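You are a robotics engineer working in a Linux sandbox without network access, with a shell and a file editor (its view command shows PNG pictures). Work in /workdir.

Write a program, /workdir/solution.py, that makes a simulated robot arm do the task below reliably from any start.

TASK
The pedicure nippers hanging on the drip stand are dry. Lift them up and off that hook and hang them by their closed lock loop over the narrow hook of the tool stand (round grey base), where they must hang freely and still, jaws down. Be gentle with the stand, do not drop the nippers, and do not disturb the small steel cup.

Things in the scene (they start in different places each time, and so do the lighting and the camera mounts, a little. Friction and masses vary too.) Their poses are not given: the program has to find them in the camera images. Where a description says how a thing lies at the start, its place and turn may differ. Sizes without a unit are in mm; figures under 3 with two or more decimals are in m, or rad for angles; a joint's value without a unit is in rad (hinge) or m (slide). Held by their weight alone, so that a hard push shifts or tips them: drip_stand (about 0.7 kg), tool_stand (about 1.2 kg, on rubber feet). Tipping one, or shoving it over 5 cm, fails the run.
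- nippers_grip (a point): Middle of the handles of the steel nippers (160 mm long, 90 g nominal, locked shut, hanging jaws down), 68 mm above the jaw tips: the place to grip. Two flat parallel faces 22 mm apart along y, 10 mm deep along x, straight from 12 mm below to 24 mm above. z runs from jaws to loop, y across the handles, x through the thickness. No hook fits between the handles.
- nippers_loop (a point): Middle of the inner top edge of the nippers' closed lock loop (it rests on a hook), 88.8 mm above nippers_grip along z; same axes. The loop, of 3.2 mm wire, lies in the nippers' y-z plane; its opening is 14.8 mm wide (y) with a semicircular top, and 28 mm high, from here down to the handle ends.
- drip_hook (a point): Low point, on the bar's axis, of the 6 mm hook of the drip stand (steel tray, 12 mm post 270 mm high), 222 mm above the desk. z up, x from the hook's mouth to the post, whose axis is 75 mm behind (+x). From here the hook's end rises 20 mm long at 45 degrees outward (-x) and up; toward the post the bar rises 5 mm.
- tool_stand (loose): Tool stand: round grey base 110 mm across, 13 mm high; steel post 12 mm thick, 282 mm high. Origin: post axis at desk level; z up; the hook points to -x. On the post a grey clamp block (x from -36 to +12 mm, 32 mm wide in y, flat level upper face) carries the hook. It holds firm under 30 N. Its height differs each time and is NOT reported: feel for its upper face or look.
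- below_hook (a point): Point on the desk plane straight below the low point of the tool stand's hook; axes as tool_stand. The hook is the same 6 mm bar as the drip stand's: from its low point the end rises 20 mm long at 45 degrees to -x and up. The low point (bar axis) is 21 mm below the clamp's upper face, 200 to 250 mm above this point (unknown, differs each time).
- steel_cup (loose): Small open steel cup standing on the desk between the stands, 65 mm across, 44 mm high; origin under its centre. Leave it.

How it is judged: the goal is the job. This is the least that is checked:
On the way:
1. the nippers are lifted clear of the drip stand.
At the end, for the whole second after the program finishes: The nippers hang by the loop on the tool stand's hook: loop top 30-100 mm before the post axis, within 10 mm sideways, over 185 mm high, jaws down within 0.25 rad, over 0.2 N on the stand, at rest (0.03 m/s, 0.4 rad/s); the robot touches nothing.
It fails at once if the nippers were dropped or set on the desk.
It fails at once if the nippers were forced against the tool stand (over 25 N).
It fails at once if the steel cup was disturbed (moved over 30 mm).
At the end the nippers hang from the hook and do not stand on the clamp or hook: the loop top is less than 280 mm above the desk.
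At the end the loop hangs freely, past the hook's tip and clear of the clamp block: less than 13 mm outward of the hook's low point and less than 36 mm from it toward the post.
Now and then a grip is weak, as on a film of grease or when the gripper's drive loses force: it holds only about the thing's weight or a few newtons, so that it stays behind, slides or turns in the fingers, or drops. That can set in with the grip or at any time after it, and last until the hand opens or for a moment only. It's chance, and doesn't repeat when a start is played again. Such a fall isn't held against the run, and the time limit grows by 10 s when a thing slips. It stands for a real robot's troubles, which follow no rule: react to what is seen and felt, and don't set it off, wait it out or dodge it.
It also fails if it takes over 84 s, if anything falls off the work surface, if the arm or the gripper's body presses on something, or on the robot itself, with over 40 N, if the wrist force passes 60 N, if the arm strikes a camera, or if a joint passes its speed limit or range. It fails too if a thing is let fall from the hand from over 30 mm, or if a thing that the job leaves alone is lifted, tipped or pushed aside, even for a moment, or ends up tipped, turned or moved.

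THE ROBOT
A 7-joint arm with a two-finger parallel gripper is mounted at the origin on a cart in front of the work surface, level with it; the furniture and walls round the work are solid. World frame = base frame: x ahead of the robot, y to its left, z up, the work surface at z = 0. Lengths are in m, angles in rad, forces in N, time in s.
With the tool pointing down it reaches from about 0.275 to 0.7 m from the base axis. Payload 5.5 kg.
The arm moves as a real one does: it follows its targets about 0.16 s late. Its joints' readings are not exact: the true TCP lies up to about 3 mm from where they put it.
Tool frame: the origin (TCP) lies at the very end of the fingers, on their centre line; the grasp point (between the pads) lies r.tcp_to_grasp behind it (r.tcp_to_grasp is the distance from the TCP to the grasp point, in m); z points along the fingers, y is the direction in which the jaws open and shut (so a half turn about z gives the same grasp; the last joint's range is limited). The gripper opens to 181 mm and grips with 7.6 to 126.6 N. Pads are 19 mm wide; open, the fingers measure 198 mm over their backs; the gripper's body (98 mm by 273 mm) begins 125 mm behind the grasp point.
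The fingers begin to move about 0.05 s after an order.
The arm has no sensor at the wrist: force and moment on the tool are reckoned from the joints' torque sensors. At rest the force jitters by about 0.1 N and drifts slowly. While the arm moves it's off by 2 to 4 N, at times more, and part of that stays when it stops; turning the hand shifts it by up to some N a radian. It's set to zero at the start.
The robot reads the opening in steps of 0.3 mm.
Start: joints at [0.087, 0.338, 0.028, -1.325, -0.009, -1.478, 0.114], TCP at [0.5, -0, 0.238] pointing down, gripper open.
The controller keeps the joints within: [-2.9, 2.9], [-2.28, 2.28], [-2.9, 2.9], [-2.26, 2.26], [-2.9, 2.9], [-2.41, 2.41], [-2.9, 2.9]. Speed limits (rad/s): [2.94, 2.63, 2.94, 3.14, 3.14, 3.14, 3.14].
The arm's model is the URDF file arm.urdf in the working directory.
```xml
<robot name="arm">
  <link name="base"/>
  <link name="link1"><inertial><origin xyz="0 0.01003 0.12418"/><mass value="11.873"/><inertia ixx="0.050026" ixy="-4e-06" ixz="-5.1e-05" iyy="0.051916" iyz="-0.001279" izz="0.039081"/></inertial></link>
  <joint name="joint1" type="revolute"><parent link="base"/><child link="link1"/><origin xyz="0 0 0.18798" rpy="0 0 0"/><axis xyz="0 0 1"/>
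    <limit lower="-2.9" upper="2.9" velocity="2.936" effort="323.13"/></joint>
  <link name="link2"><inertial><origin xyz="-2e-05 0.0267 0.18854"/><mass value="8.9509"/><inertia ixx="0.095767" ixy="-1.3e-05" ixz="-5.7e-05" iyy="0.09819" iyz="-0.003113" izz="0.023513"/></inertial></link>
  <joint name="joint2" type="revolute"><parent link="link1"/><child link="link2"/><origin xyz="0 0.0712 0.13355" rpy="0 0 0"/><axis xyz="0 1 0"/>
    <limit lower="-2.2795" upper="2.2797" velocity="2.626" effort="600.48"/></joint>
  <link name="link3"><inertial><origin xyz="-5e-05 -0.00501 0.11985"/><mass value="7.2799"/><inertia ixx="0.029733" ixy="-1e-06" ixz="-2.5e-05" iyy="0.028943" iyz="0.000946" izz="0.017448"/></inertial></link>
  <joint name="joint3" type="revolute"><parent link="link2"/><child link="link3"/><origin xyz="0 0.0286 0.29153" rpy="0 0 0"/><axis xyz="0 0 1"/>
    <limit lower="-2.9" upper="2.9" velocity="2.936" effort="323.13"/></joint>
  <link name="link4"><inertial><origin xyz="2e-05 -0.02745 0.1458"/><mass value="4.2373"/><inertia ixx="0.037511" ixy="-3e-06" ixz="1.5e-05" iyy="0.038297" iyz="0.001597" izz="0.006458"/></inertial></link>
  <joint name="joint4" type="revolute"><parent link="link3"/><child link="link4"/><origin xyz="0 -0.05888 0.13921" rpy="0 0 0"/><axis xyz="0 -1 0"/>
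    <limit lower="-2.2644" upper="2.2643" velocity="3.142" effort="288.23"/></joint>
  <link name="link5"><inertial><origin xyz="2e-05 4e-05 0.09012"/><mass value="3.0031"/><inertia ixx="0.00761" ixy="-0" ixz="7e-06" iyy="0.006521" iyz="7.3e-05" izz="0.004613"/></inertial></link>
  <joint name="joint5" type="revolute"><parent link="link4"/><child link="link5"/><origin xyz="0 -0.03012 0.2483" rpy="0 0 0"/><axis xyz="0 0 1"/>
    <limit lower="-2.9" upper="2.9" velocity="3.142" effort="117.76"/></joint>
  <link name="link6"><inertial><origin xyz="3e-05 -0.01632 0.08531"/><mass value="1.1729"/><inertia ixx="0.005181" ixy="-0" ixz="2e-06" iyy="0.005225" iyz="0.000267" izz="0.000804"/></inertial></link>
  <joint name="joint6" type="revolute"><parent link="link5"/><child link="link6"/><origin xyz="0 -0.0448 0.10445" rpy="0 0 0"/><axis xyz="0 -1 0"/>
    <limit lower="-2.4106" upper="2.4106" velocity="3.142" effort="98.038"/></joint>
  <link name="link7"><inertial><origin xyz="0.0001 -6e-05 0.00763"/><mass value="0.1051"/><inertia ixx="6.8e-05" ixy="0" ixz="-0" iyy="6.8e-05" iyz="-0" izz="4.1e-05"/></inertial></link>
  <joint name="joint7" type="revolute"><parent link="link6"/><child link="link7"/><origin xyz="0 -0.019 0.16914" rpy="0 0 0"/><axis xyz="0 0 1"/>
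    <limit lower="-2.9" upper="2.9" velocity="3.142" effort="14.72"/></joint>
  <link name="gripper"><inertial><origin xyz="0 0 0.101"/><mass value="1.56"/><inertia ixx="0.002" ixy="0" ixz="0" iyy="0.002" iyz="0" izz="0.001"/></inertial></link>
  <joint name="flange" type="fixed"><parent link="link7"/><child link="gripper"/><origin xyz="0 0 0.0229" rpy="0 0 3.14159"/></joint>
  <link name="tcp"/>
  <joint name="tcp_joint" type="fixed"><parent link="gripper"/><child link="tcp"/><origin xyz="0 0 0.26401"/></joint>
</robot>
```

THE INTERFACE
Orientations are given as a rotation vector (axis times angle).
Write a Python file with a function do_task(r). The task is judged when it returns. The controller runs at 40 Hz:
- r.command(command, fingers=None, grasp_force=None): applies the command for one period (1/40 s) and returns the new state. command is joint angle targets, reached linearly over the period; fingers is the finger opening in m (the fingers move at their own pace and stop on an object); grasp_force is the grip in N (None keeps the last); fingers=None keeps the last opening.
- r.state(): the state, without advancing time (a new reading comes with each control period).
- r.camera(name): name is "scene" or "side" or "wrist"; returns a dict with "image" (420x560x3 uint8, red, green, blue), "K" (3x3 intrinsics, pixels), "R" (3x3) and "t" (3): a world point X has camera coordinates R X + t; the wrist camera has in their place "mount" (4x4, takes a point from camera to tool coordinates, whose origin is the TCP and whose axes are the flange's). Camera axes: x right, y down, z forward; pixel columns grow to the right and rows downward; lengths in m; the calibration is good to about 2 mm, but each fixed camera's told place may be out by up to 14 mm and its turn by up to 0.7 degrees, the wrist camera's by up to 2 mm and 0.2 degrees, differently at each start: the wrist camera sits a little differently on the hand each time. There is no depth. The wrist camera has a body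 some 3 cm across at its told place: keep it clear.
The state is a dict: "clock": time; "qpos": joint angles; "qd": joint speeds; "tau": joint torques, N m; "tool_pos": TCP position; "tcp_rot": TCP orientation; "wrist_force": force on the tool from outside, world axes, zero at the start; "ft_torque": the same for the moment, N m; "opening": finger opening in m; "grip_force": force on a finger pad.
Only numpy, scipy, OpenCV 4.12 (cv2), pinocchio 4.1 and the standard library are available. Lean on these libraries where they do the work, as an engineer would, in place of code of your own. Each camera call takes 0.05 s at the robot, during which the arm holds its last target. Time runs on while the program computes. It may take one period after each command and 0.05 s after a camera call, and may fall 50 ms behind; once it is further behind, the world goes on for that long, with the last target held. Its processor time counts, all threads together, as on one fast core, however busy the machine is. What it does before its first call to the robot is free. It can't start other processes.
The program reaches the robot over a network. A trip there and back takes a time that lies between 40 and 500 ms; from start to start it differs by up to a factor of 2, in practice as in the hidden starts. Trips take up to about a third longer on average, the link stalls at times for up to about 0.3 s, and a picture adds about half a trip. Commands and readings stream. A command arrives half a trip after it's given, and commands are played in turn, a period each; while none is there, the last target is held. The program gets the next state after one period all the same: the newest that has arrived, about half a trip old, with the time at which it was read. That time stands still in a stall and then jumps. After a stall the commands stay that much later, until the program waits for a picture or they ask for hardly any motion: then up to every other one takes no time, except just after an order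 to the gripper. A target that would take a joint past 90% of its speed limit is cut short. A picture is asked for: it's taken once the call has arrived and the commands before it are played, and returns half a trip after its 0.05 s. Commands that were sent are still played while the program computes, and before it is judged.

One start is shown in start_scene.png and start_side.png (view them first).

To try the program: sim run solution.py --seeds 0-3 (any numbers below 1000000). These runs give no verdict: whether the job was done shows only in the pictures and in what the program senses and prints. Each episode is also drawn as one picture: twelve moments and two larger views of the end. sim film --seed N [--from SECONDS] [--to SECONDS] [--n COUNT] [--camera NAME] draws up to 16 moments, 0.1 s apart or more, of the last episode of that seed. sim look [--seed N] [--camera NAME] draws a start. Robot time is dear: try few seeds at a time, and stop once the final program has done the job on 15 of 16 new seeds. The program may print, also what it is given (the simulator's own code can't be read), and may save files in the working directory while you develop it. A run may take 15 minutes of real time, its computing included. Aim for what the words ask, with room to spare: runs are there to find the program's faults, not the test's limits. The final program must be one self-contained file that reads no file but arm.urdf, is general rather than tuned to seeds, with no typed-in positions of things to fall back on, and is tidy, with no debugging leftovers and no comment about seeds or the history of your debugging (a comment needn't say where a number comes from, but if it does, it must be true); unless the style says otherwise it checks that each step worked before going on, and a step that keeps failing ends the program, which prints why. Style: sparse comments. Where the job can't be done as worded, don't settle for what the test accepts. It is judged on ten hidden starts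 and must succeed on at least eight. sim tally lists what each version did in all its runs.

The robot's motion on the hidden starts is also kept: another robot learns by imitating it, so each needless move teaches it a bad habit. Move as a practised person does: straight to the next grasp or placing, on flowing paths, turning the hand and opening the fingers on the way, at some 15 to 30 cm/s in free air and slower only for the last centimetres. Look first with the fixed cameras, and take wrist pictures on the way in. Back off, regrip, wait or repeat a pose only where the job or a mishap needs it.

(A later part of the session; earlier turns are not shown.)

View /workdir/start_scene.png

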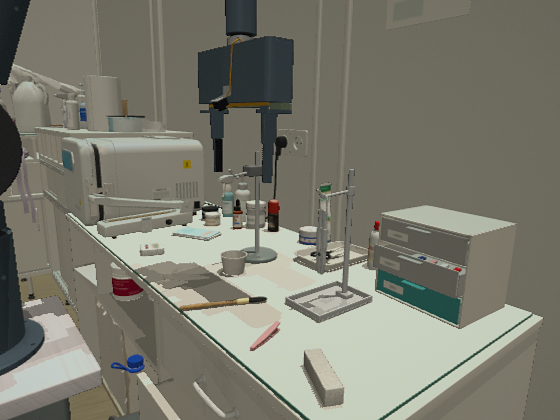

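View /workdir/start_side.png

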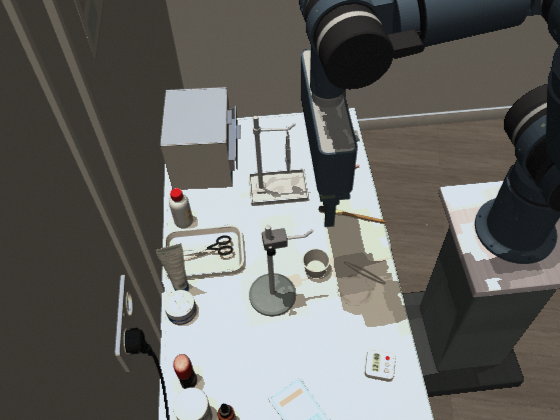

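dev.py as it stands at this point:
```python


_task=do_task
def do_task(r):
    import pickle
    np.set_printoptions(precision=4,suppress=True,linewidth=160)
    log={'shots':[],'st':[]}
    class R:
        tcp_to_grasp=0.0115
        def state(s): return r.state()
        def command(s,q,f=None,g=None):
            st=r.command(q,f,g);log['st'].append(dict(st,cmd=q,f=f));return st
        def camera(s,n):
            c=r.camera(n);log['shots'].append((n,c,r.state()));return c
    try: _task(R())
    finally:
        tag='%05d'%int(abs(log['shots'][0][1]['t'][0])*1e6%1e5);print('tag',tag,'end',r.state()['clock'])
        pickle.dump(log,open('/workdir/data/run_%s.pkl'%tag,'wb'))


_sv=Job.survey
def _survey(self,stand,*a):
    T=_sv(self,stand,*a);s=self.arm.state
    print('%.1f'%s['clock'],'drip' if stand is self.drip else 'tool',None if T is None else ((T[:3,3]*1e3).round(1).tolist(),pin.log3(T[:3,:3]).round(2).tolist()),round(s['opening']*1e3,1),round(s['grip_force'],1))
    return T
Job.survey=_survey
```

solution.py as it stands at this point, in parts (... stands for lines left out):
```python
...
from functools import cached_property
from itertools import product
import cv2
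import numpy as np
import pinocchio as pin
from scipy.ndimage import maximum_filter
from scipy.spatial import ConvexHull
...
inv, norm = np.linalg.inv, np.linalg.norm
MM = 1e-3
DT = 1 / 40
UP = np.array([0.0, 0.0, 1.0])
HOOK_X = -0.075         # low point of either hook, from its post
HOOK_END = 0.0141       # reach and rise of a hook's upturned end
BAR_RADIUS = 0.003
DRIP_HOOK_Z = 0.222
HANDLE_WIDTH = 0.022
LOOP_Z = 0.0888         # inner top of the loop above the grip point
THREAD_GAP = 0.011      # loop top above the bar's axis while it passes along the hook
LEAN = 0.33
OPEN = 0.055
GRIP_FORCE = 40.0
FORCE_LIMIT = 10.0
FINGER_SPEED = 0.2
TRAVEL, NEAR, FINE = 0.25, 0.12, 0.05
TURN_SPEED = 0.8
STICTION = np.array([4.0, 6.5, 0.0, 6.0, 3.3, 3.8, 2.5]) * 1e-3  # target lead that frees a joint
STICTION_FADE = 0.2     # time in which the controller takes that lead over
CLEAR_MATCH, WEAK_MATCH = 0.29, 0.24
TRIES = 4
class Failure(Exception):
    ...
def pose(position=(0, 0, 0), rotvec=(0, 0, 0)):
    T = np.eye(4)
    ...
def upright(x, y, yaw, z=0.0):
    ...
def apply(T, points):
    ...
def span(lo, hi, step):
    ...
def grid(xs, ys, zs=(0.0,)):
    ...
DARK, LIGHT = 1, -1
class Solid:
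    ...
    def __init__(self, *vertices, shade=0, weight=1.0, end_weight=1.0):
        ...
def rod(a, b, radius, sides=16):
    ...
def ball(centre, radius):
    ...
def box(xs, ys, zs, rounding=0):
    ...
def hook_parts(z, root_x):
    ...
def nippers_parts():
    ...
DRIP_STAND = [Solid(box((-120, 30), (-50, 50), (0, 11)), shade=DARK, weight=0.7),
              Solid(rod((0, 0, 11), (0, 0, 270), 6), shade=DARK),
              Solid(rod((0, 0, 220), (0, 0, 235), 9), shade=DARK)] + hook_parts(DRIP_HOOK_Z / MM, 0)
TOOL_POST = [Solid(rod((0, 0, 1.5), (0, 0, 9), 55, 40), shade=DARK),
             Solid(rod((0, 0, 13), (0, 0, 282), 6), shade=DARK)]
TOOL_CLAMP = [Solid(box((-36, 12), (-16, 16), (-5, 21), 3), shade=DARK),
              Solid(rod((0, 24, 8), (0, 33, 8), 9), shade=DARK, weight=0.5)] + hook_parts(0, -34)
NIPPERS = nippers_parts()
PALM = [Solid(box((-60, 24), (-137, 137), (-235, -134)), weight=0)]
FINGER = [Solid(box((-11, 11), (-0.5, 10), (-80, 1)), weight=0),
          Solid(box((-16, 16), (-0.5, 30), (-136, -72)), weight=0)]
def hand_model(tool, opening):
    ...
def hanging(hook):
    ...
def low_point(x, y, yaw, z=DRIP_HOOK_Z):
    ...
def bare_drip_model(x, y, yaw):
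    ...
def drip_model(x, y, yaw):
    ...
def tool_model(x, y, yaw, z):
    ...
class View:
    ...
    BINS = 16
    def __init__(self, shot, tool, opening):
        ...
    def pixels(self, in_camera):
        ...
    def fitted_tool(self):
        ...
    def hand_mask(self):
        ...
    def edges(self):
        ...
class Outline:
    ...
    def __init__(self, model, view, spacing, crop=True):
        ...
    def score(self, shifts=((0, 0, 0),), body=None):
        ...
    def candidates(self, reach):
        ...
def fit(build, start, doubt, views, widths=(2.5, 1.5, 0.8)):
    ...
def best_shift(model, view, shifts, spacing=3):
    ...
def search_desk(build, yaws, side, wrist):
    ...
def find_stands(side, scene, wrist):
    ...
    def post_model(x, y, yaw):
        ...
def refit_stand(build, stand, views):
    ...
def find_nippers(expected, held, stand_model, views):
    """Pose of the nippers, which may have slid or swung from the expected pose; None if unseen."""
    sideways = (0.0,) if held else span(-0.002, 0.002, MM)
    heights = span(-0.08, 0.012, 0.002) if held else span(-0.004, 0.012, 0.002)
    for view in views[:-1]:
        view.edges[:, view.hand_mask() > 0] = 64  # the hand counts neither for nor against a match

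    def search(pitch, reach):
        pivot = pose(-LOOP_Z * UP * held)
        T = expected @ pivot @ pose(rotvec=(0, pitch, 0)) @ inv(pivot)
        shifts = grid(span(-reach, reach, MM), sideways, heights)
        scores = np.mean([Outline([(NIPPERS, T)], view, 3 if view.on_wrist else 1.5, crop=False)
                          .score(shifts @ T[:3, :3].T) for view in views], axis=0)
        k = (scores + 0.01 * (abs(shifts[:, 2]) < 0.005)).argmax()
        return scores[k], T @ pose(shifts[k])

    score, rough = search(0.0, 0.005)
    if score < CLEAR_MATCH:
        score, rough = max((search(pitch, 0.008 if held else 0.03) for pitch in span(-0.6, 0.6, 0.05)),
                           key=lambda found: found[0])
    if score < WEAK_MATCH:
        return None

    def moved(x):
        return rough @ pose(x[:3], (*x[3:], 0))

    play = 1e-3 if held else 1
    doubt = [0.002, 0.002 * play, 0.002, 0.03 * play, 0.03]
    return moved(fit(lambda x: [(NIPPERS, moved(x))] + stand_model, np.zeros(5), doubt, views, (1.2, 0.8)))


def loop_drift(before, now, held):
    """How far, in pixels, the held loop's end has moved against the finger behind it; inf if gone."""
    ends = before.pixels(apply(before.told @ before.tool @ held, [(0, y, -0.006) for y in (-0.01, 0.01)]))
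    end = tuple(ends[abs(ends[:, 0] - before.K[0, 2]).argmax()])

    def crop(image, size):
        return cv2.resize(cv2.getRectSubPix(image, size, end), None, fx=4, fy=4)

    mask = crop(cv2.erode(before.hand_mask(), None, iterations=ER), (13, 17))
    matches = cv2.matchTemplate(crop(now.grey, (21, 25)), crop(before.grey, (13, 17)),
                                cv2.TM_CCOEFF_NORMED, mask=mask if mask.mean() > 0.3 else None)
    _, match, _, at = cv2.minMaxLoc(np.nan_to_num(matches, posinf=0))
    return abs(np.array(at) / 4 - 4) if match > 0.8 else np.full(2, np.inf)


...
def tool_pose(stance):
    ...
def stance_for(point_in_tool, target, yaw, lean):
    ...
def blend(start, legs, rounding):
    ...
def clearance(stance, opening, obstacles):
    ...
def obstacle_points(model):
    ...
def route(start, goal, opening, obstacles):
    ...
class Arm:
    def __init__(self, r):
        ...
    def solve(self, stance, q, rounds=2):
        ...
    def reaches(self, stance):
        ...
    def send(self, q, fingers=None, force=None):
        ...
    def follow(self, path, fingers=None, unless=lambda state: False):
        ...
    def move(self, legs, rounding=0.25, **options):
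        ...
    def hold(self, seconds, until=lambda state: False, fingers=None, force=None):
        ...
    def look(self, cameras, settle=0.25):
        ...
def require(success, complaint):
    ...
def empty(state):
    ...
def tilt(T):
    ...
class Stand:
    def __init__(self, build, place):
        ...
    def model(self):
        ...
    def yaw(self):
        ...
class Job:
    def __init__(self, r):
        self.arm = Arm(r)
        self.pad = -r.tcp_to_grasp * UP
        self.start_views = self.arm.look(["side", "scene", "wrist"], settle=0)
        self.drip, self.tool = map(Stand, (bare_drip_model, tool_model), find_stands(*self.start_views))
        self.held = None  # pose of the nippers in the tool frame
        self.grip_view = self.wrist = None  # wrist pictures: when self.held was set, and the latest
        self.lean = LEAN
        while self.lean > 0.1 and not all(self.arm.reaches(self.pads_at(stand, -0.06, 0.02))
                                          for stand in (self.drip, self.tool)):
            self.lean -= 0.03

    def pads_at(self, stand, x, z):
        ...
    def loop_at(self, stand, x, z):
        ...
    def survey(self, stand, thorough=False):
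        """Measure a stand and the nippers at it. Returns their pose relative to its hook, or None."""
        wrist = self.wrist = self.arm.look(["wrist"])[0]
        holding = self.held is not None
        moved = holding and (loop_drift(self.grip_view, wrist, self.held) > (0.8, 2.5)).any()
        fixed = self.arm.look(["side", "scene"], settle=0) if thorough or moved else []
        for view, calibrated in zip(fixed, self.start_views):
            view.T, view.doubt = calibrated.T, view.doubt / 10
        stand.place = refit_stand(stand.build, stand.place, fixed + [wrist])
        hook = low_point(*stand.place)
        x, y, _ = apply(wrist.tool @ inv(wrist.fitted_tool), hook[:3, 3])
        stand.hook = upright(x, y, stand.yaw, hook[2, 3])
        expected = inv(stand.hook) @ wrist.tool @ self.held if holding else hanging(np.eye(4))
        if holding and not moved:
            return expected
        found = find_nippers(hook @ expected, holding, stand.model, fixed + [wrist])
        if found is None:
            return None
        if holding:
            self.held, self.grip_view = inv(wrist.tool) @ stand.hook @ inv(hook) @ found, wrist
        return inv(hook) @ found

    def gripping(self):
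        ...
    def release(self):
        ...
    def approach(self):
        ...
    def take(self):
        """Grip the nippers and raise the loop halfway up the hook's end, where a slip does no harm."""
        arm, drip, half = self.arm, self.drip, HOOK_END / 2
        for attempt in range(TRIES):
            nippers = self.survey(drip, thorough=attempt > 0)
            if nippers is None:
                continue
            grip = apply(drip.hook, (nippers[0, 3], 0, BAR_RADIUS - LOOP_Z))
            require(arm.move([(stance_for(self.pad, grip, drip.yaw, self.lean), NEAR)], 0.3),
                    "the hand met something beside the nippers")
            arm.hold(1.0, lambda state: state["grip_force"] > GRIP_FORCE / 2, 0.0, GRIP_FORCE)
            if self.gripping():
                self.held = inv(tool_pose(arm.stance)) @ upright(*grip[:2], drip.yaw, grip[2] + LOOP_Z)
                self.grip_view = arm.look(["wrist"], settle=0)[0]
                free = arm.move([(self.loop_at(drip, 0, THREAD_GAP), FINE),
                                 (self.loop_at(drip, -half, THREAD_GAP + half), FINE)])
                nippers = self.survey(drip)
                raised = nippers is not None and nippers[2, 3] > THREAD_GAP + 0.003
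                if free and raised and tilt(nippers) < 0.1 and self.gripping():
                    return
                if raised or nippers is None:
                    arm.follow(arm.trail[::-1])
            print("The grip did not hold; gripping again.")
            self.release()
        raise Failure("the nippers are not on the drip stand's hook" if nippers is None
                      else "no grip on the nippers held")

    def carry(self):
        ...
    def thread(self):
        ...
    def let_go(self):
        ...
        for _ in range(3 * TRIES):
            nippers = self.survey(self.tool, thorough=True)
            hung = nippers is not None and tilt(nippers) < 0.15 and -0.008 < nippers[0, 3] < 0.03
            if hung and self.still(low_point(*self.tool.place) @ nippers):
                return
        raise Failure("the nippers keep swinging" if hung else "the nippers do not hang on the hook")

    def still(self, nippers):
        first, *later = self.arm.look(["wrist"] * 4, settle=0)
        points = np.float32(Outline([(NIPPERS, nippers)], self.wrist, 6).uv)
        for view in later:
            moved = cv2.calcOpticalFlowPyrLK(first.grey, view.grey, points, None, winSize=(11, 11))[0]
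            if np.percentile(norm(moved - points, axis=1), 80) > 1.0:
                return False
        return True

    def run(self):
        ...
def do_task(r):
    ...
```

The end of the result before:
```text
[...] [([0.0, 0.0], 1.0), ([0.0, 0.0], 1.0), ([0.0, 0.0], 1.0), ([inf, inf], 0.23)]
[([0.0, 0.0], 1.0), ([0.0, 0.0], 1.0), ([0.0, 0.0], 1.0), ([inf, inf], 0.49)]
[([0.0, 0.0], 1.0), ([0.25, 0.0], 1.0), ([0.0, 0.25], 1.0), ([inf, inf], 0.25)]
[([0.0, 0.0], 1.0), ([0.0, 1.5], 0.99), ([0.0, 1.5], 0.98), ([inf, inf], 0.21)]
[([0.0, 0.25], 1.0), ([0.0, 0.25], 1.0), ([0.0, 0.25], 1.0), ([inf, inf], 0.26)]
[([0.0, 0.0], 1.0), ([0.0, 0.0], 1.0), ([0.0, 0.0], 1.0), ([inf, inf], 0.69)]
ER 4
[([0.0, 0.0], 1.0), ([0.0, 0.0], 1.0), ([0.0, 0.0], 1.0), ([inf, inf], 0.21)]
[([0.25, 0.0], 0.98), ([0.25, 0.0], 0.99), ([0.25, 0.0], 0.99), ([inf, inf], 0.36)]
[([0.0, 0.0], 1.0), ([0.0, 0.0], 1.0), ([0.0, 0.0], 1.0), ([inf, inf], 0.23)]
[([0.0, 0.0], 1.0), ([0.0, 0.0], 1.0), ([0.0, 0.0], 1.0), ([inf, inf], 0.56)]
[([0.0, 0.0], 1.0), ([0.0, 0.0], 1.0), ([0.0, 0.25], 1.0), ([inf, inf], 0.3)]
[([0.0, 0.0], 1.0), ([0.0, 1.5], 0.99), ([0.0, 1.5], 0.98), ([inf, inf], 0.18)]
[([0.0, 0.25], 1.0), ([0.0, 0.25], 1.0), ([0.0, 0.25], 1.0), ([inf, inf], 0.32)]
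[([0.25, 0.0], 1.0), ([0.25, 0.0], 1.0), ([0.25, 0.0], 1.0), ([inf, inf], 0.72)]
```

```bash
cd /workdir; sed -i 's/iterations=ER/iterations=3/; s/if match > 0.8 else/if match > 0.9 else/' solution.py
sed -i 's/def _survey(self,stand,\*a)/def _survey(self,stand,**a)/; s/_sv(self,stand,\*a)/_sv(self,stand,**a)/' dev.py
cat > inj.py <<'E'

_send=Arm.send;_carry=Job.carry;_sv2=Job.survey;Z={'n':None,'stay':0}
def send(self,q,fingers=None,force=None):
    if MODE=='stay':
        if fingers==0 and Z['stay']<2: Z['stay']+=.06*(Z['stay']<1);fingers=.0235
        if fingers==OPEN and Z['stay']: Z['stay']=2
    if Z['n'] is not None:
        Z['n']-=1
        if Z['n']==0: fingers=.0225
        if Z['n']==-TICKS: fingers=0.
    _send(self,q,fingers,force)
    if 1<=Z['stay']<2: self.state=dict(self.state,grip_force=40.)
def carry(self):
    if MODE=='slide' and Z['n'] is None: Z['n']=45
    if MODE=='turn':
        self.held=self.held@pose(-LOOP_Z*UP,(0,.2,0))@pose(LOOP_Z*UP);self.grip_view.grey=self.grip_view.grey[::-1].copy()
        _l=self.loop_at;good=self.held@pose(-LOOP_Z*UP,(0,-.2,0))@pose(LOOP_Z*UP)
        self.loop_at=lambda st,x,z: stance_for(good[:3,3],apply(st.hook,(x,0,z)),st.yaw,self.lean) if st is self.drip else _l(st,x,z)
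    return _carry(self)
def sv(self,stand,**a):
    T=_sv2(self,stand,**a)
    if MODE=='late' and stand is self.tool and Z['n'] is None: Z['n']=2
    return T
Arm.send=send;Job.carry=carry;Job.survey=sv
E
inj(){ (cat solution.py dev.py; echo "MODE='$1';TICKS=$2"; cat inj.py) > inj_$1.py; echo "== $1"; sim run inj_$1.py --seeds $3; }
inj stay 0 10; inj slide 3 14; inj late 3 15; inj turn 0 8
```

```text
== stay
seed 10: ran (18.49 s, 0.94 s of it while the program computed)
  peaks (forces smoothed over 0.04 s; joint_speed as a share of its limit): {'wrist_N': 1.89, 'joint_speed': 0.37}
  printed:
    2.5 drip ([3.0, 0.6, -0.5], [-0.01, 0.01, -0.0]) 55.0 0.0
    5.4 drip ([-3.4, 0.4, 4.1], [0.0, -0.04, -0.0]) 23.4 0.0
    The grip did not hold; gripping again.
    6.6 drip ([0.8, 0.1, 3.6], [-0.01, 0.0, -0.0]) 55.0 0.0
    8.7 drip ([-6.8, 0.6, 18.9], [0.0, -0.0, 0.0]) 21.6 39.8
    11.4 tool ([-41.8, 1.4, 29.6], [-0.0, -0.0, -0.01]) 21.6 39.8
    13.3 tool ([3.0, -0.6, 3.2], [-0.0, -0.0, -0.0]) 21.6 39.8
    15.1 tool ([2.7, 0.4, 3.0], [0.0, -0.0, 0.0]) 55.0 0.0
    16.5 tool ([2.5, -0.0, 3.4], [0.0, 0.0, 0.0]) 55.0 0.0
    Done: the nippers hang still on the tool stand's hook.
    tag 52678 end 17.1167
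seed 10 drawn, picture: /workdir/pics/film_37_10.png
1 run
== slide
seed 14: ran (12.9 s, 0.57 s of it while the program computed)
  peaks (forces smoothed over 0.04 s; joint_speed as a share of its limit): {'wrist_N': 2.32, 'joint_speed': 0.3}
  printed:
    2.4 drip ([2.4, -0.1, -1.3], [-0.0, -0.0, 0.0]) 55.0 0.0
    4.7 drip ([-6.7, -0.1, 18.7], [-0.0, -0.0, -0.0]) 21.6 40.0
    7.4 tool ([-43.2, -6.6, 18.9], [0.0, 0.01, -0.0]) 21.6 40.0
    9.3 tool ([2.8, 0.3, 3.4], [0.0, 0.01, -0.0]) 21.6 40.0
    11.0 tool ([2.5, 0.1, 1.2], [-0.0, 0.01, 0.0]) 55.0 0.0
    Done: the nippers hang still on the tool stand's hook.
    tag 88287 end 11.575
seed 14 drawn, picture: /workdir/pics/film_38_14.png
1 run
== late
seed 15: ran (14.91 s, 0.68 s of it while the program computed)
  peaks (forces smoothed over 0.04 s; joint_speed as a share of its limit): {'wrist_N': 2.64, 'joint_speed': 0.32}
  printed:
    2.7 drip ([2.2, -1.4, 13.5], [-0.0, 0.01, 0.0]) 55.0 0.0
    4.9 drip ([-6.1, 1.0, 18.7], [0.0, -0.0, -0.0]) 21.9 39.7
    7.8 tool ([-43.3, 2.0, 28.8], [-0.0, 0.0, -0.01]) 21.9 39.7
    10.0 tool ([1.6, -0.9, 3.2], [-0.0, -0.01, 0.0]) 21.6 40.0
    11.8 tool ([2.3, 0.5, 1.7], [0.0, -0.0, -0.0]) 55.0 0.0
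    13.0 tool ([2.0, 0.3, 2.3], [0.0, -0.0, -0.0]) 55.0 0.0
    Done: the nippers hang still on the tool stand's hook.
    tag 72123 end 13.5833
seed 15 drawn, picture: /workdir/pics/film_39_15.png
1 run
== turn
seed 8: ran (14.84 s, 0.81 s of it while the program computed)
  peaks (forces smoothed over 0.04 s; joint_speed as a share of its limit): {'wrist_N': 2.22, 'joint_speed': 0.32}
  printed:
    2.7 drip ([1.3, -0.1, 6.5], [0.0, -0.0, 0.0]) 55.0 0.0
    4.9 drip ([-6.4, 0.6, 18.8], [0.0, -0.0, -0.0]) 21.6 39.9
    7.9 tool ([-60.1, -0.4, 31.0], [0.0, -0.2, 0.01]) 21.6 39.9
    10.0 tool ([3.6, 0.4, 3.3], [0.0, -0.0, -0.01]) 21.6 39.9
    11.7 tool ([2.8, 0.3, 1.1], [0.0, 0.0, 0.0]) 55.0 0.0
    13.0 tool ([2.7, 0.3, 1.2], [0.0, 0.01, -0.0]) 55.0 0.0
    Done: the nippers hang still on the tool stand's hook.
    tag 81464 end 13.525
seed 8 drawn, picture: /workdir/pics/film_40_8.png
1 run
```

```bash
cd /workdir; python3 - <<'E'
s=open('solution.py').read()
s=s.replace("if held else span(-0.004, 0.012, 0.002)","if held else (0.0,)")
s=s.replace('''    play = 1e-3 if held else 1
    doubt = [0.002, 0.002 * play, 0.002, 0.03 * play, 0.03]
''','''    # The pads fix the nippers sideways, and the wrist view alone says little about their height.
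    aside, roll = (1e-6, 1e-6) if held else (0.002, 0.03)
    doubt = [0.002, aside, 0.002 if len(views) > 1 else 1e-6, roll, 0.03]
''')
open('solution.py','w').write(s)
d=open('dev.py').read()
d=d.replace("        pickle.dump(log","        g=[s['grip_force'] for s in log['st'] if .003<s['opening']<.0222];print('weak ticks',sum(x<30 for x in g),'of',len(g))\n        pickle.dump(log")
open('dev.py','w').write(d)
import glob,pickle
for f in sorted(glob.glob('data/run*')):
    g=[s['grip_force'] for s in pickle.load(open(f,'rb'))['st'] if .003<s['opening']<.0222];print(f,sum(x<30 for x in g),len(g),end=' | ')
E
inj(){ (cat solution.py dev.py; echo "MODE='$1';TICKS=$2"; cat inj.py) > inj_$1.py; echo "== $1"; sim run inj_$1.py --seeds $3; }
inj slide 5 12; inj late 4 7
```

```text
data/run_52678.pkl 0 209 | data/run_56129.pkl 0 201 | data/run_56596.pkl 1 216 | data/run_59587.pkl 144 206 | data/run_65270.pkl 0 206 | data/run_65328.pkl 1 204 | data/run_72078.pkl 1 218 | data/run_72123.pkl 4 215 | data/run_74641.pkl 0 197 | data/run_75882.pkl 0 212 | data/run_79492.pkl 0 184 | data/run_79643.pkl 0 190 | data/run_81464.pkl 1 215 | data/run_83431.pkl 0 207 | data/run_88287.pkl 4 203 | data/run_93358.pkl 1 202 | == slide
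seed 12: ran (15.32 s, 0.64 s of it while the program computed)
  peaks (forces smoothed over 0.04 s; joint_speed as a share of its limit): {'wrist_N': 1.97, 'joint_speed': 0.29}
  printed:
    2.6 drip ([3.7, 0.6, 3.0], [-0.02, 0.0, -0.0]) 55.0 0.0
    5.1 drip ([-8.6, 0.1, 18.7], [-0.0, -0.0, -0.0]) 21.6 39.9
    8.2 tool ([-43.4, -2.8, -26.0], [0.0, -0.01, -0.01]) 19.8 40.0
    10.5 tool ([3.0, 0.7, 2.9], [0.0, -0.01, -0.0]) 19.8 40.0
    12.2 tool ([2.0, -1.6, 1.6], [0.02, -0.0, 0.0]) 55.0 0.0
    13.4 tool ([2.2, -1.7, 1.3], [0.01, -0.0, -0.0]) 55.0 0.0
    Done: the nippers hang still on the tool stand's hook.
    tag 83431 end 14.0
    weak ticks 9 of 233
seed 12 drawn, picture: /workdir/pics/film_41_12.png
1 run
== late
seed 7: ran (29.09 s, 1.27 s of it while the program computed)
  peaks (forces smoothed over 0.04 s; joint_speed as a share of its limit): {'wrist_N': 7.4, 'joint_speed': 0.33}
  printed:
    2.3 drip ([2.0, 0.1, 3.0], [-0.01, -0.0, -0.0]) 55.0 0.0
    4.5 drip ([-7.0, -0.2, 18.8], [-0.0, -0.0, -0.0]) 21.6 39.9
    7.0 tool ([-40.8, -3.6, 29.5], [0.0, -0.0, -0.02]) 21.6 40.0
    9.1 tool ([0.6, 0.4, -47.7], [0.0, -0.0, -0.0]) 19.8 40.0
    The loop missed the hook; trying again.
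    11.0 tool ([-42.3, -1.6, -21.1], [0.0, -0.0, -0.02]) 19.8 40.0
    13.3 tool ([2.8, 0.4, 3.7], [0.0, -0.0, -0.0]) 19.8 40.0
    15.1 tool ([3.0, 0.8, 1.4], [0.02, -0.04, -0.0]) 55.0 0.0
    16.4 tool ([3.2, 1.1, 0.8], [0.03, -0.03, 0.0]) 55.0 0.0
    17.7 tool ([2.9, 0.9, 1.6], [0.03, -0.03, 0.0]) 55.0 0.0
    19.1 tool ([2.0, 0.2, 4.0], [-0.01, -0.01, 0.0]) 55.0 0.0
    20.4 tool ([2.1, -0.8, 3.2], [-0.02, 0.01, 0.0]) 55.0 0.0
    21.7 tool ([2.3, -0.2, 3.5], [0.0, 0.01, -0.0]) 55.0 0.0
    23.0 tool ([1.9, 0.1, 4.3], [-0.01, 0.01, 0.0]) 55.0 0.0
    24.4 tool ([2.4, 0.5, 3.2], [-0.0, 0.0, 0.0]) 55.0 0.0
    25.7 tool ([2.6, 0.8, 2.8], [0.0, 0.0, -0.0]) 55.0 0.0
    27.1 tool ([2.6, 0.7, 2.9], [-0.0, 0.0, -0.0]) 55.0 0.0
    Done: the nippers hang still on the tool stand's hook.
    tag 65270 end 27.7
    weak ticks 13 of 350
seed 7 drawn, picture: /workdir/pics/film_42_7.png
1 run
```

```bash
cd /workdir; python3 - <<'E'
import pickle,numpy as np,cv2
np.set_printoptions(precision=1,suppress=True,linewidth=190)
L=pickle.load(open('data/run_59587.pkl','rb'));print([(round(s['clock'],1),round(s['grip_force'],1),round(s['opening']*1e3,1)) for s in L['st'][::8] if s['opening']<.03])
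L=pickle.load(open('data/run_65270.pkl','rb'))
for s in L['st'][::4]:
    if 7<s['clock']<14.5: print(round(s['clock'],1),s['tool_pos']*1e3,s['wrist_force'],round(s['opening']*1e3,1))
W=[c['image'] for n,c,s in L['shots'] if n=='wrist']
cv2.imwrite('a.png',np.hstack([cv2.resize(w[100:310,190:310,::-1],None,fx=2.5,fy=2.5,interpolation=2) for w in W[5:11]]))
E
```

View /workdir/a.png

```text
[(4.7, 40.0, 21.9), (5.3, 40.0, 21.9), (5.5, 40.0, 21.9), (5.7, 40.0, 21.9), (5.9, 40.0, 21.9), (6.1, 40.0, 21.9), (6.7, 40.0, 21.9), (6.9, 40.0, 21.9), (7.1, 16.9, 21.9), (7.3, 16.8, 21.9), (7.5, 16.8, 21.9), (7.7, 16.8, 21.9), (7.9, 16.8, 21.9), (8.1, 16.8, 21.9), (8.3, 16.8, 21.9), (8.5, 16.8, 21.9), (8.7, 16.8, 21.9), (9.3, 16.8, 21.9), (9.5, 16.8, 21.9), (9.7, 16.8, 21.9), (9.9, 16.8, 21.9), (10.1, 16.8, 21.9), (10.3, 16.8, 21.9), (10.5, 16.8, 21.9), (10.7, 16.8, 21.9), (11.3, 16.8, 21.9)]
7.1 [531.7 190.5 171. ] [-0.  -0.9 -0.2] 21.6
7.2 [531.8 190.8 170.8] [ 0.1 -0.8  0.1] 21.9
7.3 [532.5 191.2 170.7] [-2.   0.1 -0.4] 21.6
7.4 [536.1 192.3 170.2] [-1.3  0.3  0.7] 19.8
7.5 [541.6 194.2 168.4] [-0.3  1.3  1.1] 19.8
7.6 [547.1 195.  166.4] [-1.3 -0.3  0.7] 19.8
7.7 [552.6 195.8 166. ] [-0.1  0.4  1.3] 19.8
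7.8 [557.5 196.4 165.6] [-1.   0.8  1.3] 19.8
7.9 [560.8 196.2 163.2] [-0.7  0.6  1.1] 19.8
8.0 [564.5 196.8 160. ] [-1.7  0.6  0.9] 19.8
8.1 [567.8 197.3 156.4] [ 0.2 -0.8 -0.6] 19.8
8.2 [569.9 197.4 152.5] [-1.3 -1.3 -1.1] 19.8
8.3 [571.7 198.  149.6] [-1.2 -1.9 -2. ] 19.8
8.4 [573.2 198.9 147.7] [ 0.4 -1.8 -0.8] 19.8
8.5 [573.3 198.4 145.6] [-0.5 -2.  -0.8] 19.8
8.6 [573.4 198.2 144.6] [-0.4 -2.5  0.1] 19.8
8.8 [573.8 198.2 144.7] [-0.5 -2.4 -0.3] 19.8
9.3 [573.9 198.2 144.8] [-0.5 -2.2 -0.5] 19.8
9.4 [573.9 198.2 144.8] [-0.5 -2.2 -0.5] 19.8
9.5 [573.9 198.2 144.9] [-0.6 -2.1 -0.5] 19.8
9.6 [573.  197.3 146.4] [-1.2 -0.9 -1.2] 19.8
9.7 [573.3 197.5 149.6] [-0.4 -0.8  0.3] 19.8
9.8 [571.9 197.8 152.2] [-0.9 -1.2  0. ] 19.8
9.9 [569.7 197.9 155.8] [-0.6 -1.3 -0.5] 19.8
10.0 [566.7 197.8 159.4] [ 0.7 -0.2  0.4] 19.8
10.1 [562.6 197.2 162.4] [ 1.2 -0.   0.4] 19.8
10.2 [559.1 197.1 165.4] [-0.   0.7 -1.3] 19.8
10.3 [554.8 197.2 166.7] [ 0.1  1.1 -1.3] 19.8
10.4 [549.  196.1 166.5] [ 0.3 -0.2 -1.4] 19.8
10.5 [543.8 194.7 166.7] [-0.2  1.9 -1.1] 19.8
10.6 [537.5 193.3 168.5] [-0.7  1.3 -1.8] 19.8
10.7 [533.6 192.4 170.5] [ 0.1  0.6 -0.4] 19.8
10.8 [532.5 192.2 171.6] [ 0.2  0.  -0.5] 19.8
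11.0 [532.1 191.8 171.2] [ 0.7  0.9 -0.5] 19.8
11.1 [532.1 191.8 171.2] [ 0.6  0.8 -0.6] 19.8
11.2 [531.6 191.3 171.1] [-0.4  0.8 -1.5] 19.8
11.3 [532.6 190.8 174.1] [ 0.5 -0.3 -1.2] 19.8
11.4 [533.9 191.5 177.1] [ 1.1 -1.6 -1.7] 19.8
11.4 [533.9 191.5 177.1] [ 1.1 -1.6 -1.7] 19.8
11.4 [533.9 191.5 177.1] [ 1.1 -1.6 -1.7] 19.8
11.7 [539.2 192.9 192.7] [ 1.7 -3.  -1.4] 19.8
11.8 [539.  192.7 194.8] [ 0.6 -1.7 -2.4] 19.8
11.9 [541.4 193.5 201.5] [ 0.1 -1.  -2. ] 19.8
12.0 [544.1 194.4 208.9] [ 0.4 -1.  -2.7] 19.8
12.1 [546.9 195.  214.2] [ 0.3 -1.6 -1.2] 19.8
12.2 [550.8 195.5 216.5] [ 0.5 -1.5 -1.4] 19.8
12.3 [555.7 196.  216.4] [ 0.6 -1.9 -0.8] 19.8
12.4 [560.  196.3 215.1] [-1.2 -0.7  0.1] 19.8
12.5 [563.3 196.2 212.4] [-1.6 -0.7  0.5] 19.8
12.6 [567.  196.8 209.5] [-0.7  1.3  0.3] 19.8
12.7 [570.2 197.2 206.5] [0.6 2.  1.6] 19.8
12.8 [572.6 197.4 202.5] [0.4 1.1 0.3] 19.8
12.9 [574.9 198.2 200.3] [0.5 2.1 0.9] 19.8
13.0 [575.3 198.4 197.7] [-0.7  1.4  0.7] 19.8
13.4 [576.1 198.2 196.1] [-3.1 -1.5  8.6] 19.8
13.5 [576.3 198.4 196.1] [-0.2  0.9  2.8] 28.6
13.6 [576.3 198.4 196.1] [-0.4  0.9  2.5] 48.0
13.7 [576.3 198.4 196. ] [-0.7  0.9  2.5] 54.1
13.8 [576.  198.5 195.9] [0.2 1.1 3.2] 55.0
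13.9 [573.  198.1 195. ] [0.8 0.7 2.6] 55.0
14.0 [563.8 196.9 192.2] [1.2 1.7 0. ] 55.0
14.1 [552.9 195.3 189.2] [ 1.5 -0.1 -0. ] 55.0
14.2 [541.7 193.8 186. ] [-1.8 -1.9  1.2] 55.0
14.3 [530.5 192.3 182.7] [-1.7 -0.9  2. ] 55.0
14.4 [522.  191.3 180.7] [-1.8 -2.  -0.1] 55.0
14.5 [518.7 191.5 180.5] [-1.  -1.1  0.3] 55.0
```

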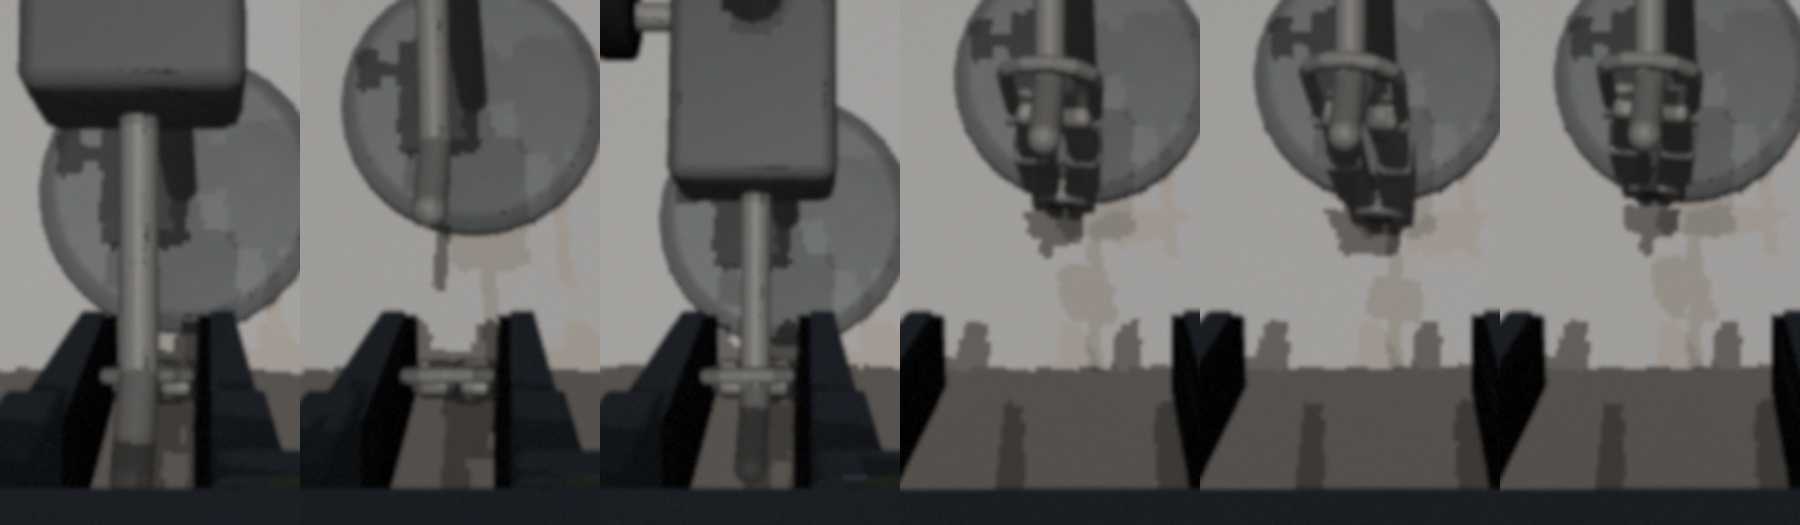

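```bash
cd /workdir; python3 - <<'E'
s=open('solution.py').read()
a=s.index("    def carry(");b=s.index("    def still(")
s=s[:a]+'''    def slide_alarm(self):
        """The handles narrow toward the loop, so a long slide shows in the finger opening."""
        width = self.arm.state["opening"]
        return lambda state: state["opening"] < width - MM

    def carry(self):
        """Off the drip hook and over to the tool hook's mouth. False if the nippers left the hand."""
        arm, slid, top = self.arm, self.slide_alarm(), THREAD_GAP + HOOK_END
        clear = self.loop_at(self.drip, -0.035, top + 0.004)
        before = self.loop_at(self.tool, -0.04, top + 0.004)
        crest = (clear + before) / 2
        crest[2] = max(clear[2], before[2]) + 0.01
        arrived = arm.move([(self.loop_at(self.drip, -HOOK_END, top), FINE), (clear, 0.08),
                            (crest, TRAVEL), (before, TRAVEL)], 0.35, unless=slid)
        if slid(arm.state):
            print("The nippers slid in the fingers; carrying them higher.")
            higher = np.r_[0.045 * UP, 0, 0]
            arrived = arm.move([(arm.stance + higher, TRAVEL), (before + higher, TRAVEL)], 0.35, unless=empty)
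        require(arrived or empty(arm.state), "the nippers caught on something on the way")
        return arrived

    def thread(self):
        """Pass the loop over the hook and lower it. False if the nippers left the hand beforehand."""
        arm, tool, top = self.arm, self.tool, THREAD_GAP + HOOK_END
        for _ in range(TRIES):
            nippers = self.survey(tool)
            if empty(arm.state):
                return False
            if nippers is None:
                continue
            free = arm.move([(self.loop_at(tool, -HOOK_END - 0.014, top), 0.08),
                             (self.loop_at(tool, -HOOK_END, top), FINE),
                             (self.loop_at(tool, 0, THREAD_GAP), FINE),
                             (self.loop_at(tool, 0.0015, BAR_RADIUS + self.margin), 0.03)],
                            unless=self.slide_alarm())
            nippers = self.survey(tool) if free else None
            over_bar = nippers is not None and nippers[2, 3] > -0.004 and -0.01 < nippers[0, 3] < 0.025
            if over_bar or empty(arm.state):
                return True
            print("The loop missed the hook; trying again.")
            require(arm.follow(arm.trail[::-1]), "the nippers are caught on the tool stand")
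        raise Failure("the loop could not be put over the tool stand's hook")

    def let_go(self):
        self.release()
        require(self.arm.move([(self.pads_at(self.tool, -0.055, 0.035), NEAR)], 0.3),
                "the hand met something as it withdrew")
        for _ in range(TRIES):
            nippers = self.survey(self.tool, thorough=True)
            if nippers is not None and tilt(nippers) < 0.2 and -0.008 < nippers[0, 3] < 0.03:
                break
        else:
            raise Failure("the nippers do not hang on the tool stand's hook")
        while not self.still(low_point(*self.tool.place) @ nippers):
            require(self.arm.state["clock"] < DEADLINE, "the nippers keep swinging")

'''+s[b:]
s=s.replace("TRIES = 4\n","TRIES = 4\nDEADLINE = 78.0\n")
s=s.replace('''inv(hook) @ found, wrist
''','''inv(hook) @ found, wrist
            self.margin = 0.0025
''').replace('''settle=0)[0]
                free''','''settle=0)[0]
                self.margin = 0.0005
                free''').replace("        self.lean = LEAN\n","        self.margin = 0.0  # left between loop and bar at release; more after a slip\n        self.lean = LEAN\n")
s=s.replace('''            return expected
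''','''            return expected
        if moved:
            print("The nippers have moved in the hand; measuring them again.")
''')
open('solution.py','w').write(s)
E
cat solution.py | sed -n '1,60p;290,345p'; awk 'length>112' solution.py
inj(){ (cat solution.py dev.py; echo "MODE='$1';TICKS=$2"; cat inj.py) > inj_$1.py; echo "== $1"; sim run inj_$1.py --seeds $3; }
inj slide 4 6; inj late 4 13
```

```text
"""Move the pedicure nippers from the drip stand's hook to the tool stand's hook.

Stands and nippers are found by fitting their outlines to image edges. The hand
leans forward so that the wrist camera sees loop and hook in the same picture.
"""
from functools import cached_property
from itertools import product

import cv2
import numpy as np
import pinocchio as pin
from scipy.ndimage import maximum_filter
from scipy.spatial import ConvexHull

cv2.setNumThreads(1)
inv, norm = np.linalg.inv, np.linalg.norm

MM = 1e-3
DT = 1 / 40
UP = np.array([0.0, 0.0, 1.0])

HOOK_X = -0.075         # low point of either hook, from its post
HOOK_END = 0.0141       # reach and rise of a hook's upturned end
BAR_RADIUS = 0.003
DRIP_HOOK_Z = 0.222
HANDLE_WIDTH = 0.022
LOOP_Z = 0.0888         # inner top of the loop above the grip point
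THREAD_GAP = 0.011      # loop top above the bar's axis while it passes along the hook

LEAN = 0.33
OPEN = 0.055
GRIP_FORCE = 40.0
FORCE_LIMIT = 10.0
FINGER_SPEED = 0.2
TRAVEL, NEAR, FINE = 0.25, 0.12, 0.05
TURN_SPEED = 0.8
STICTION = np.array([4.0, 6.5, 0.0, 6.0, 3.3, 3.8, 2.5]) * 1e-3  # target lead that frees a joint
STICTION_FADE = 0.2     # time in which the controller takes that lead over

CLEAR_MATCH, WEAK_MATCH = 0.29, 0.24
TRIES = 4
DEADLINE = 78.0


class Failure(Exception):
    pass


def pose(position=(0, 0, 0), rotvec=(0, 0, 0)):
    T = np.eye(4)
    T[:3, :3] = pin.exp3(np.array(rotvec, float))
    T[:3, 3] = position
    return T


def upright(x, y, yaw, z=0.0):
    return pose((x, y, z), (0, 0, yaw))


def apply(T, points):
        clean = (size - along).clip(0) ** 2
        strength = clean / (clean + 0.03 ** 2) * np.where(self.signed[:, None] & (across.sum(2) < 0), 0.4, 1)
        return offsets[1:-1] + fine.clip(-0.5, 0.5), strength[:, 1:-1] * ((mid > left) & (mid >= right))


def fit(build, start, doubt, views, widths=(2.5, 1.5, 0.8)):
    """Adjust the parameters of build(x), and each view's pose, until outlines lie on edges."""
    n, step = len(start), 1e-5
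    origins = [view.T for view in views]
    prior = np.concatenate([doubt] + [view.doubt for view in views]) ** -2.0
    total = np.zeros(len(prior))
    for width in widths:
        x = start + total[:n]
        model = build(x)
        back = inv([T for _, T in model])
        twists = [(np.array([T for _, T in build(x + step * e)]) @ back - np.eye(4)) / step
                  for e in np.eye(n)]
        rows = []
        for i, view in enumerate(views):
            line = Outline(model, view, 2.5 if view.on_wrist else 1.5)
            P = line.points
            if not len(P):
                continue
            pull = line.normals * np.diag(view.K)[:2] / P[:, 2:]
            pull = np.c_[pull, -(pull * P[:, :2]).sum(1) / P[:, 2]]
            motion = (view.T @ twists @ inv(view.T))[:, line.body, :3]
            J = np.zeros((len(P), len(prior)))
            J[:, :n] = np.einsum("kpij,pj,pi->pk", motion, np.c_[P, np.ones(len(P))], pull)
            J[:, n + 6 * i:n + 6 * i + 6] = np.c_[pull, np.cross(P, pull)]
            rows.append((J, line.weight, *line.candidates(np.ceil(2 * width + 1))))
        if not rows:
            raise Failure("what should be measured is out of sight")
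        J, weight, offsets, strength = map(np.concatenate, zip(*rows))
        delta = np.zeros(len(prior))
        for _ in range(6):
            like = strength * np.exp(-0.5 * ((offsets - (J @ delta)[:, None]) / width) ** 2)
            like *= (weight / (like.sum(1) + 0.2))[:, None]
            delta = np.linalg.solve(J.T * like.sum(1) @ J + np.diag(prior),
                                    J.T @ (like * offsets).sum(1) - prior * total)
        total += delta
        for view, origin, shift in zip(views, origins, total[n:].reshape(-1, 2, 3)):
            view.T = pose(*shift) @ origin
    return start + total[:n]


def best_shift(model, view, shifts, spacing=3):
    scores = Outline(model, view, spacing).score(shifts)
    return scores.max(), shifts[scores.argmax()]


# ---------------------------------------------------------------- finding things

def search_desk(build, yaws, side, wrist):
    """Propose places over the whole reachable desk in the side view; let the wrist view decide."""
    xs, ys = span(0.40, 0.80, 0.004), span(-0.36, 0.36, 0.006)
    places = grid(xs, ys)
== slide
seed 6: ran (12.4 s, 0.41 s of it while the program computed)
  peaks (forces smoothed over 0.04 s; joint_speed as a share of its limit): {'wrist_N': 2.22, 'joint_speed': 0.33}
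  printed:
    2.5 drip ([2.2, 0.4, 3.0], [-0.01, -0.01, 0.0]) 55.0 0.0
    4.7 drip ([-7.0, 0.3, 18.7], [0.0, -0.0, -0.0]) 21.9 40.0
    7.1 tool ([-40.8, 1.9, 29.7], [-0.0, -0.0, 0.01]) 21.9 40.0
    8.8 tool ([2.0, -0.0, 3.9], [-0.0, -0.0, -0.0]) 21.9 40.0
    10.5 tool ([1.7, -1.4, 2.8], [0.0, 0.0, 0.0]) 55.0 0.0
    Done: the nippers hang still on the tool stand's hook.
    tag 65328 end 11.075
    weak ticks 2 of 195
seed 6 drawn, picture: /workdir/pics/film_43_6.png
1 run
== late
seed 13: ran (17.62 s, 0.59 s of it while the program computed)
  peaks (forces smoothed over 0.04 s; joint_speed as a share of its limit): {'wrist_N': 2.63, 'joint_speed': 0.32}
  printed:
    2.7 drip ([2.1, -1.0, 3.0], [-0.0, 0.01, -0.0]) 55.0 0.0
    5.1 drip ([-6.0, 0.2, 18.7], [-0.0, -0.0, -0.01]) 21.6 40.0
    7.7 tool ([-41.7, -3.2, 29.9], [0.0, 0.0, -0.01]) 21.6 40.0
    The nippers have moved in the hand; measuring them again.
    9.8 tool ([0.8, 0.1, -20.5], [0.0, -0.0, -0.0]) 21.6 29.2
    The loop missed the hook; trying again.
    11.8 tool ([-40.8, -0.8, 6.0], [0.0, -0.0, -0.0]) 21.6 29.2
    13.8 tool ([1.4, 0.1, 5.8], [0.0, -0.0, -0.0]) 21.6 29.2
    15.5 tool ([1.9, 0.9, 2.4], [-0.0, 0.0, 0.0]) 55.0 0.0
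    Done: the nippers hang still on the tool stand's hook.
    tag 74641 end 16.2833
    weak ticks 185 of 334
seed 13 drawn, picture: /workdir/pics/film_44_13.png
1 run
```

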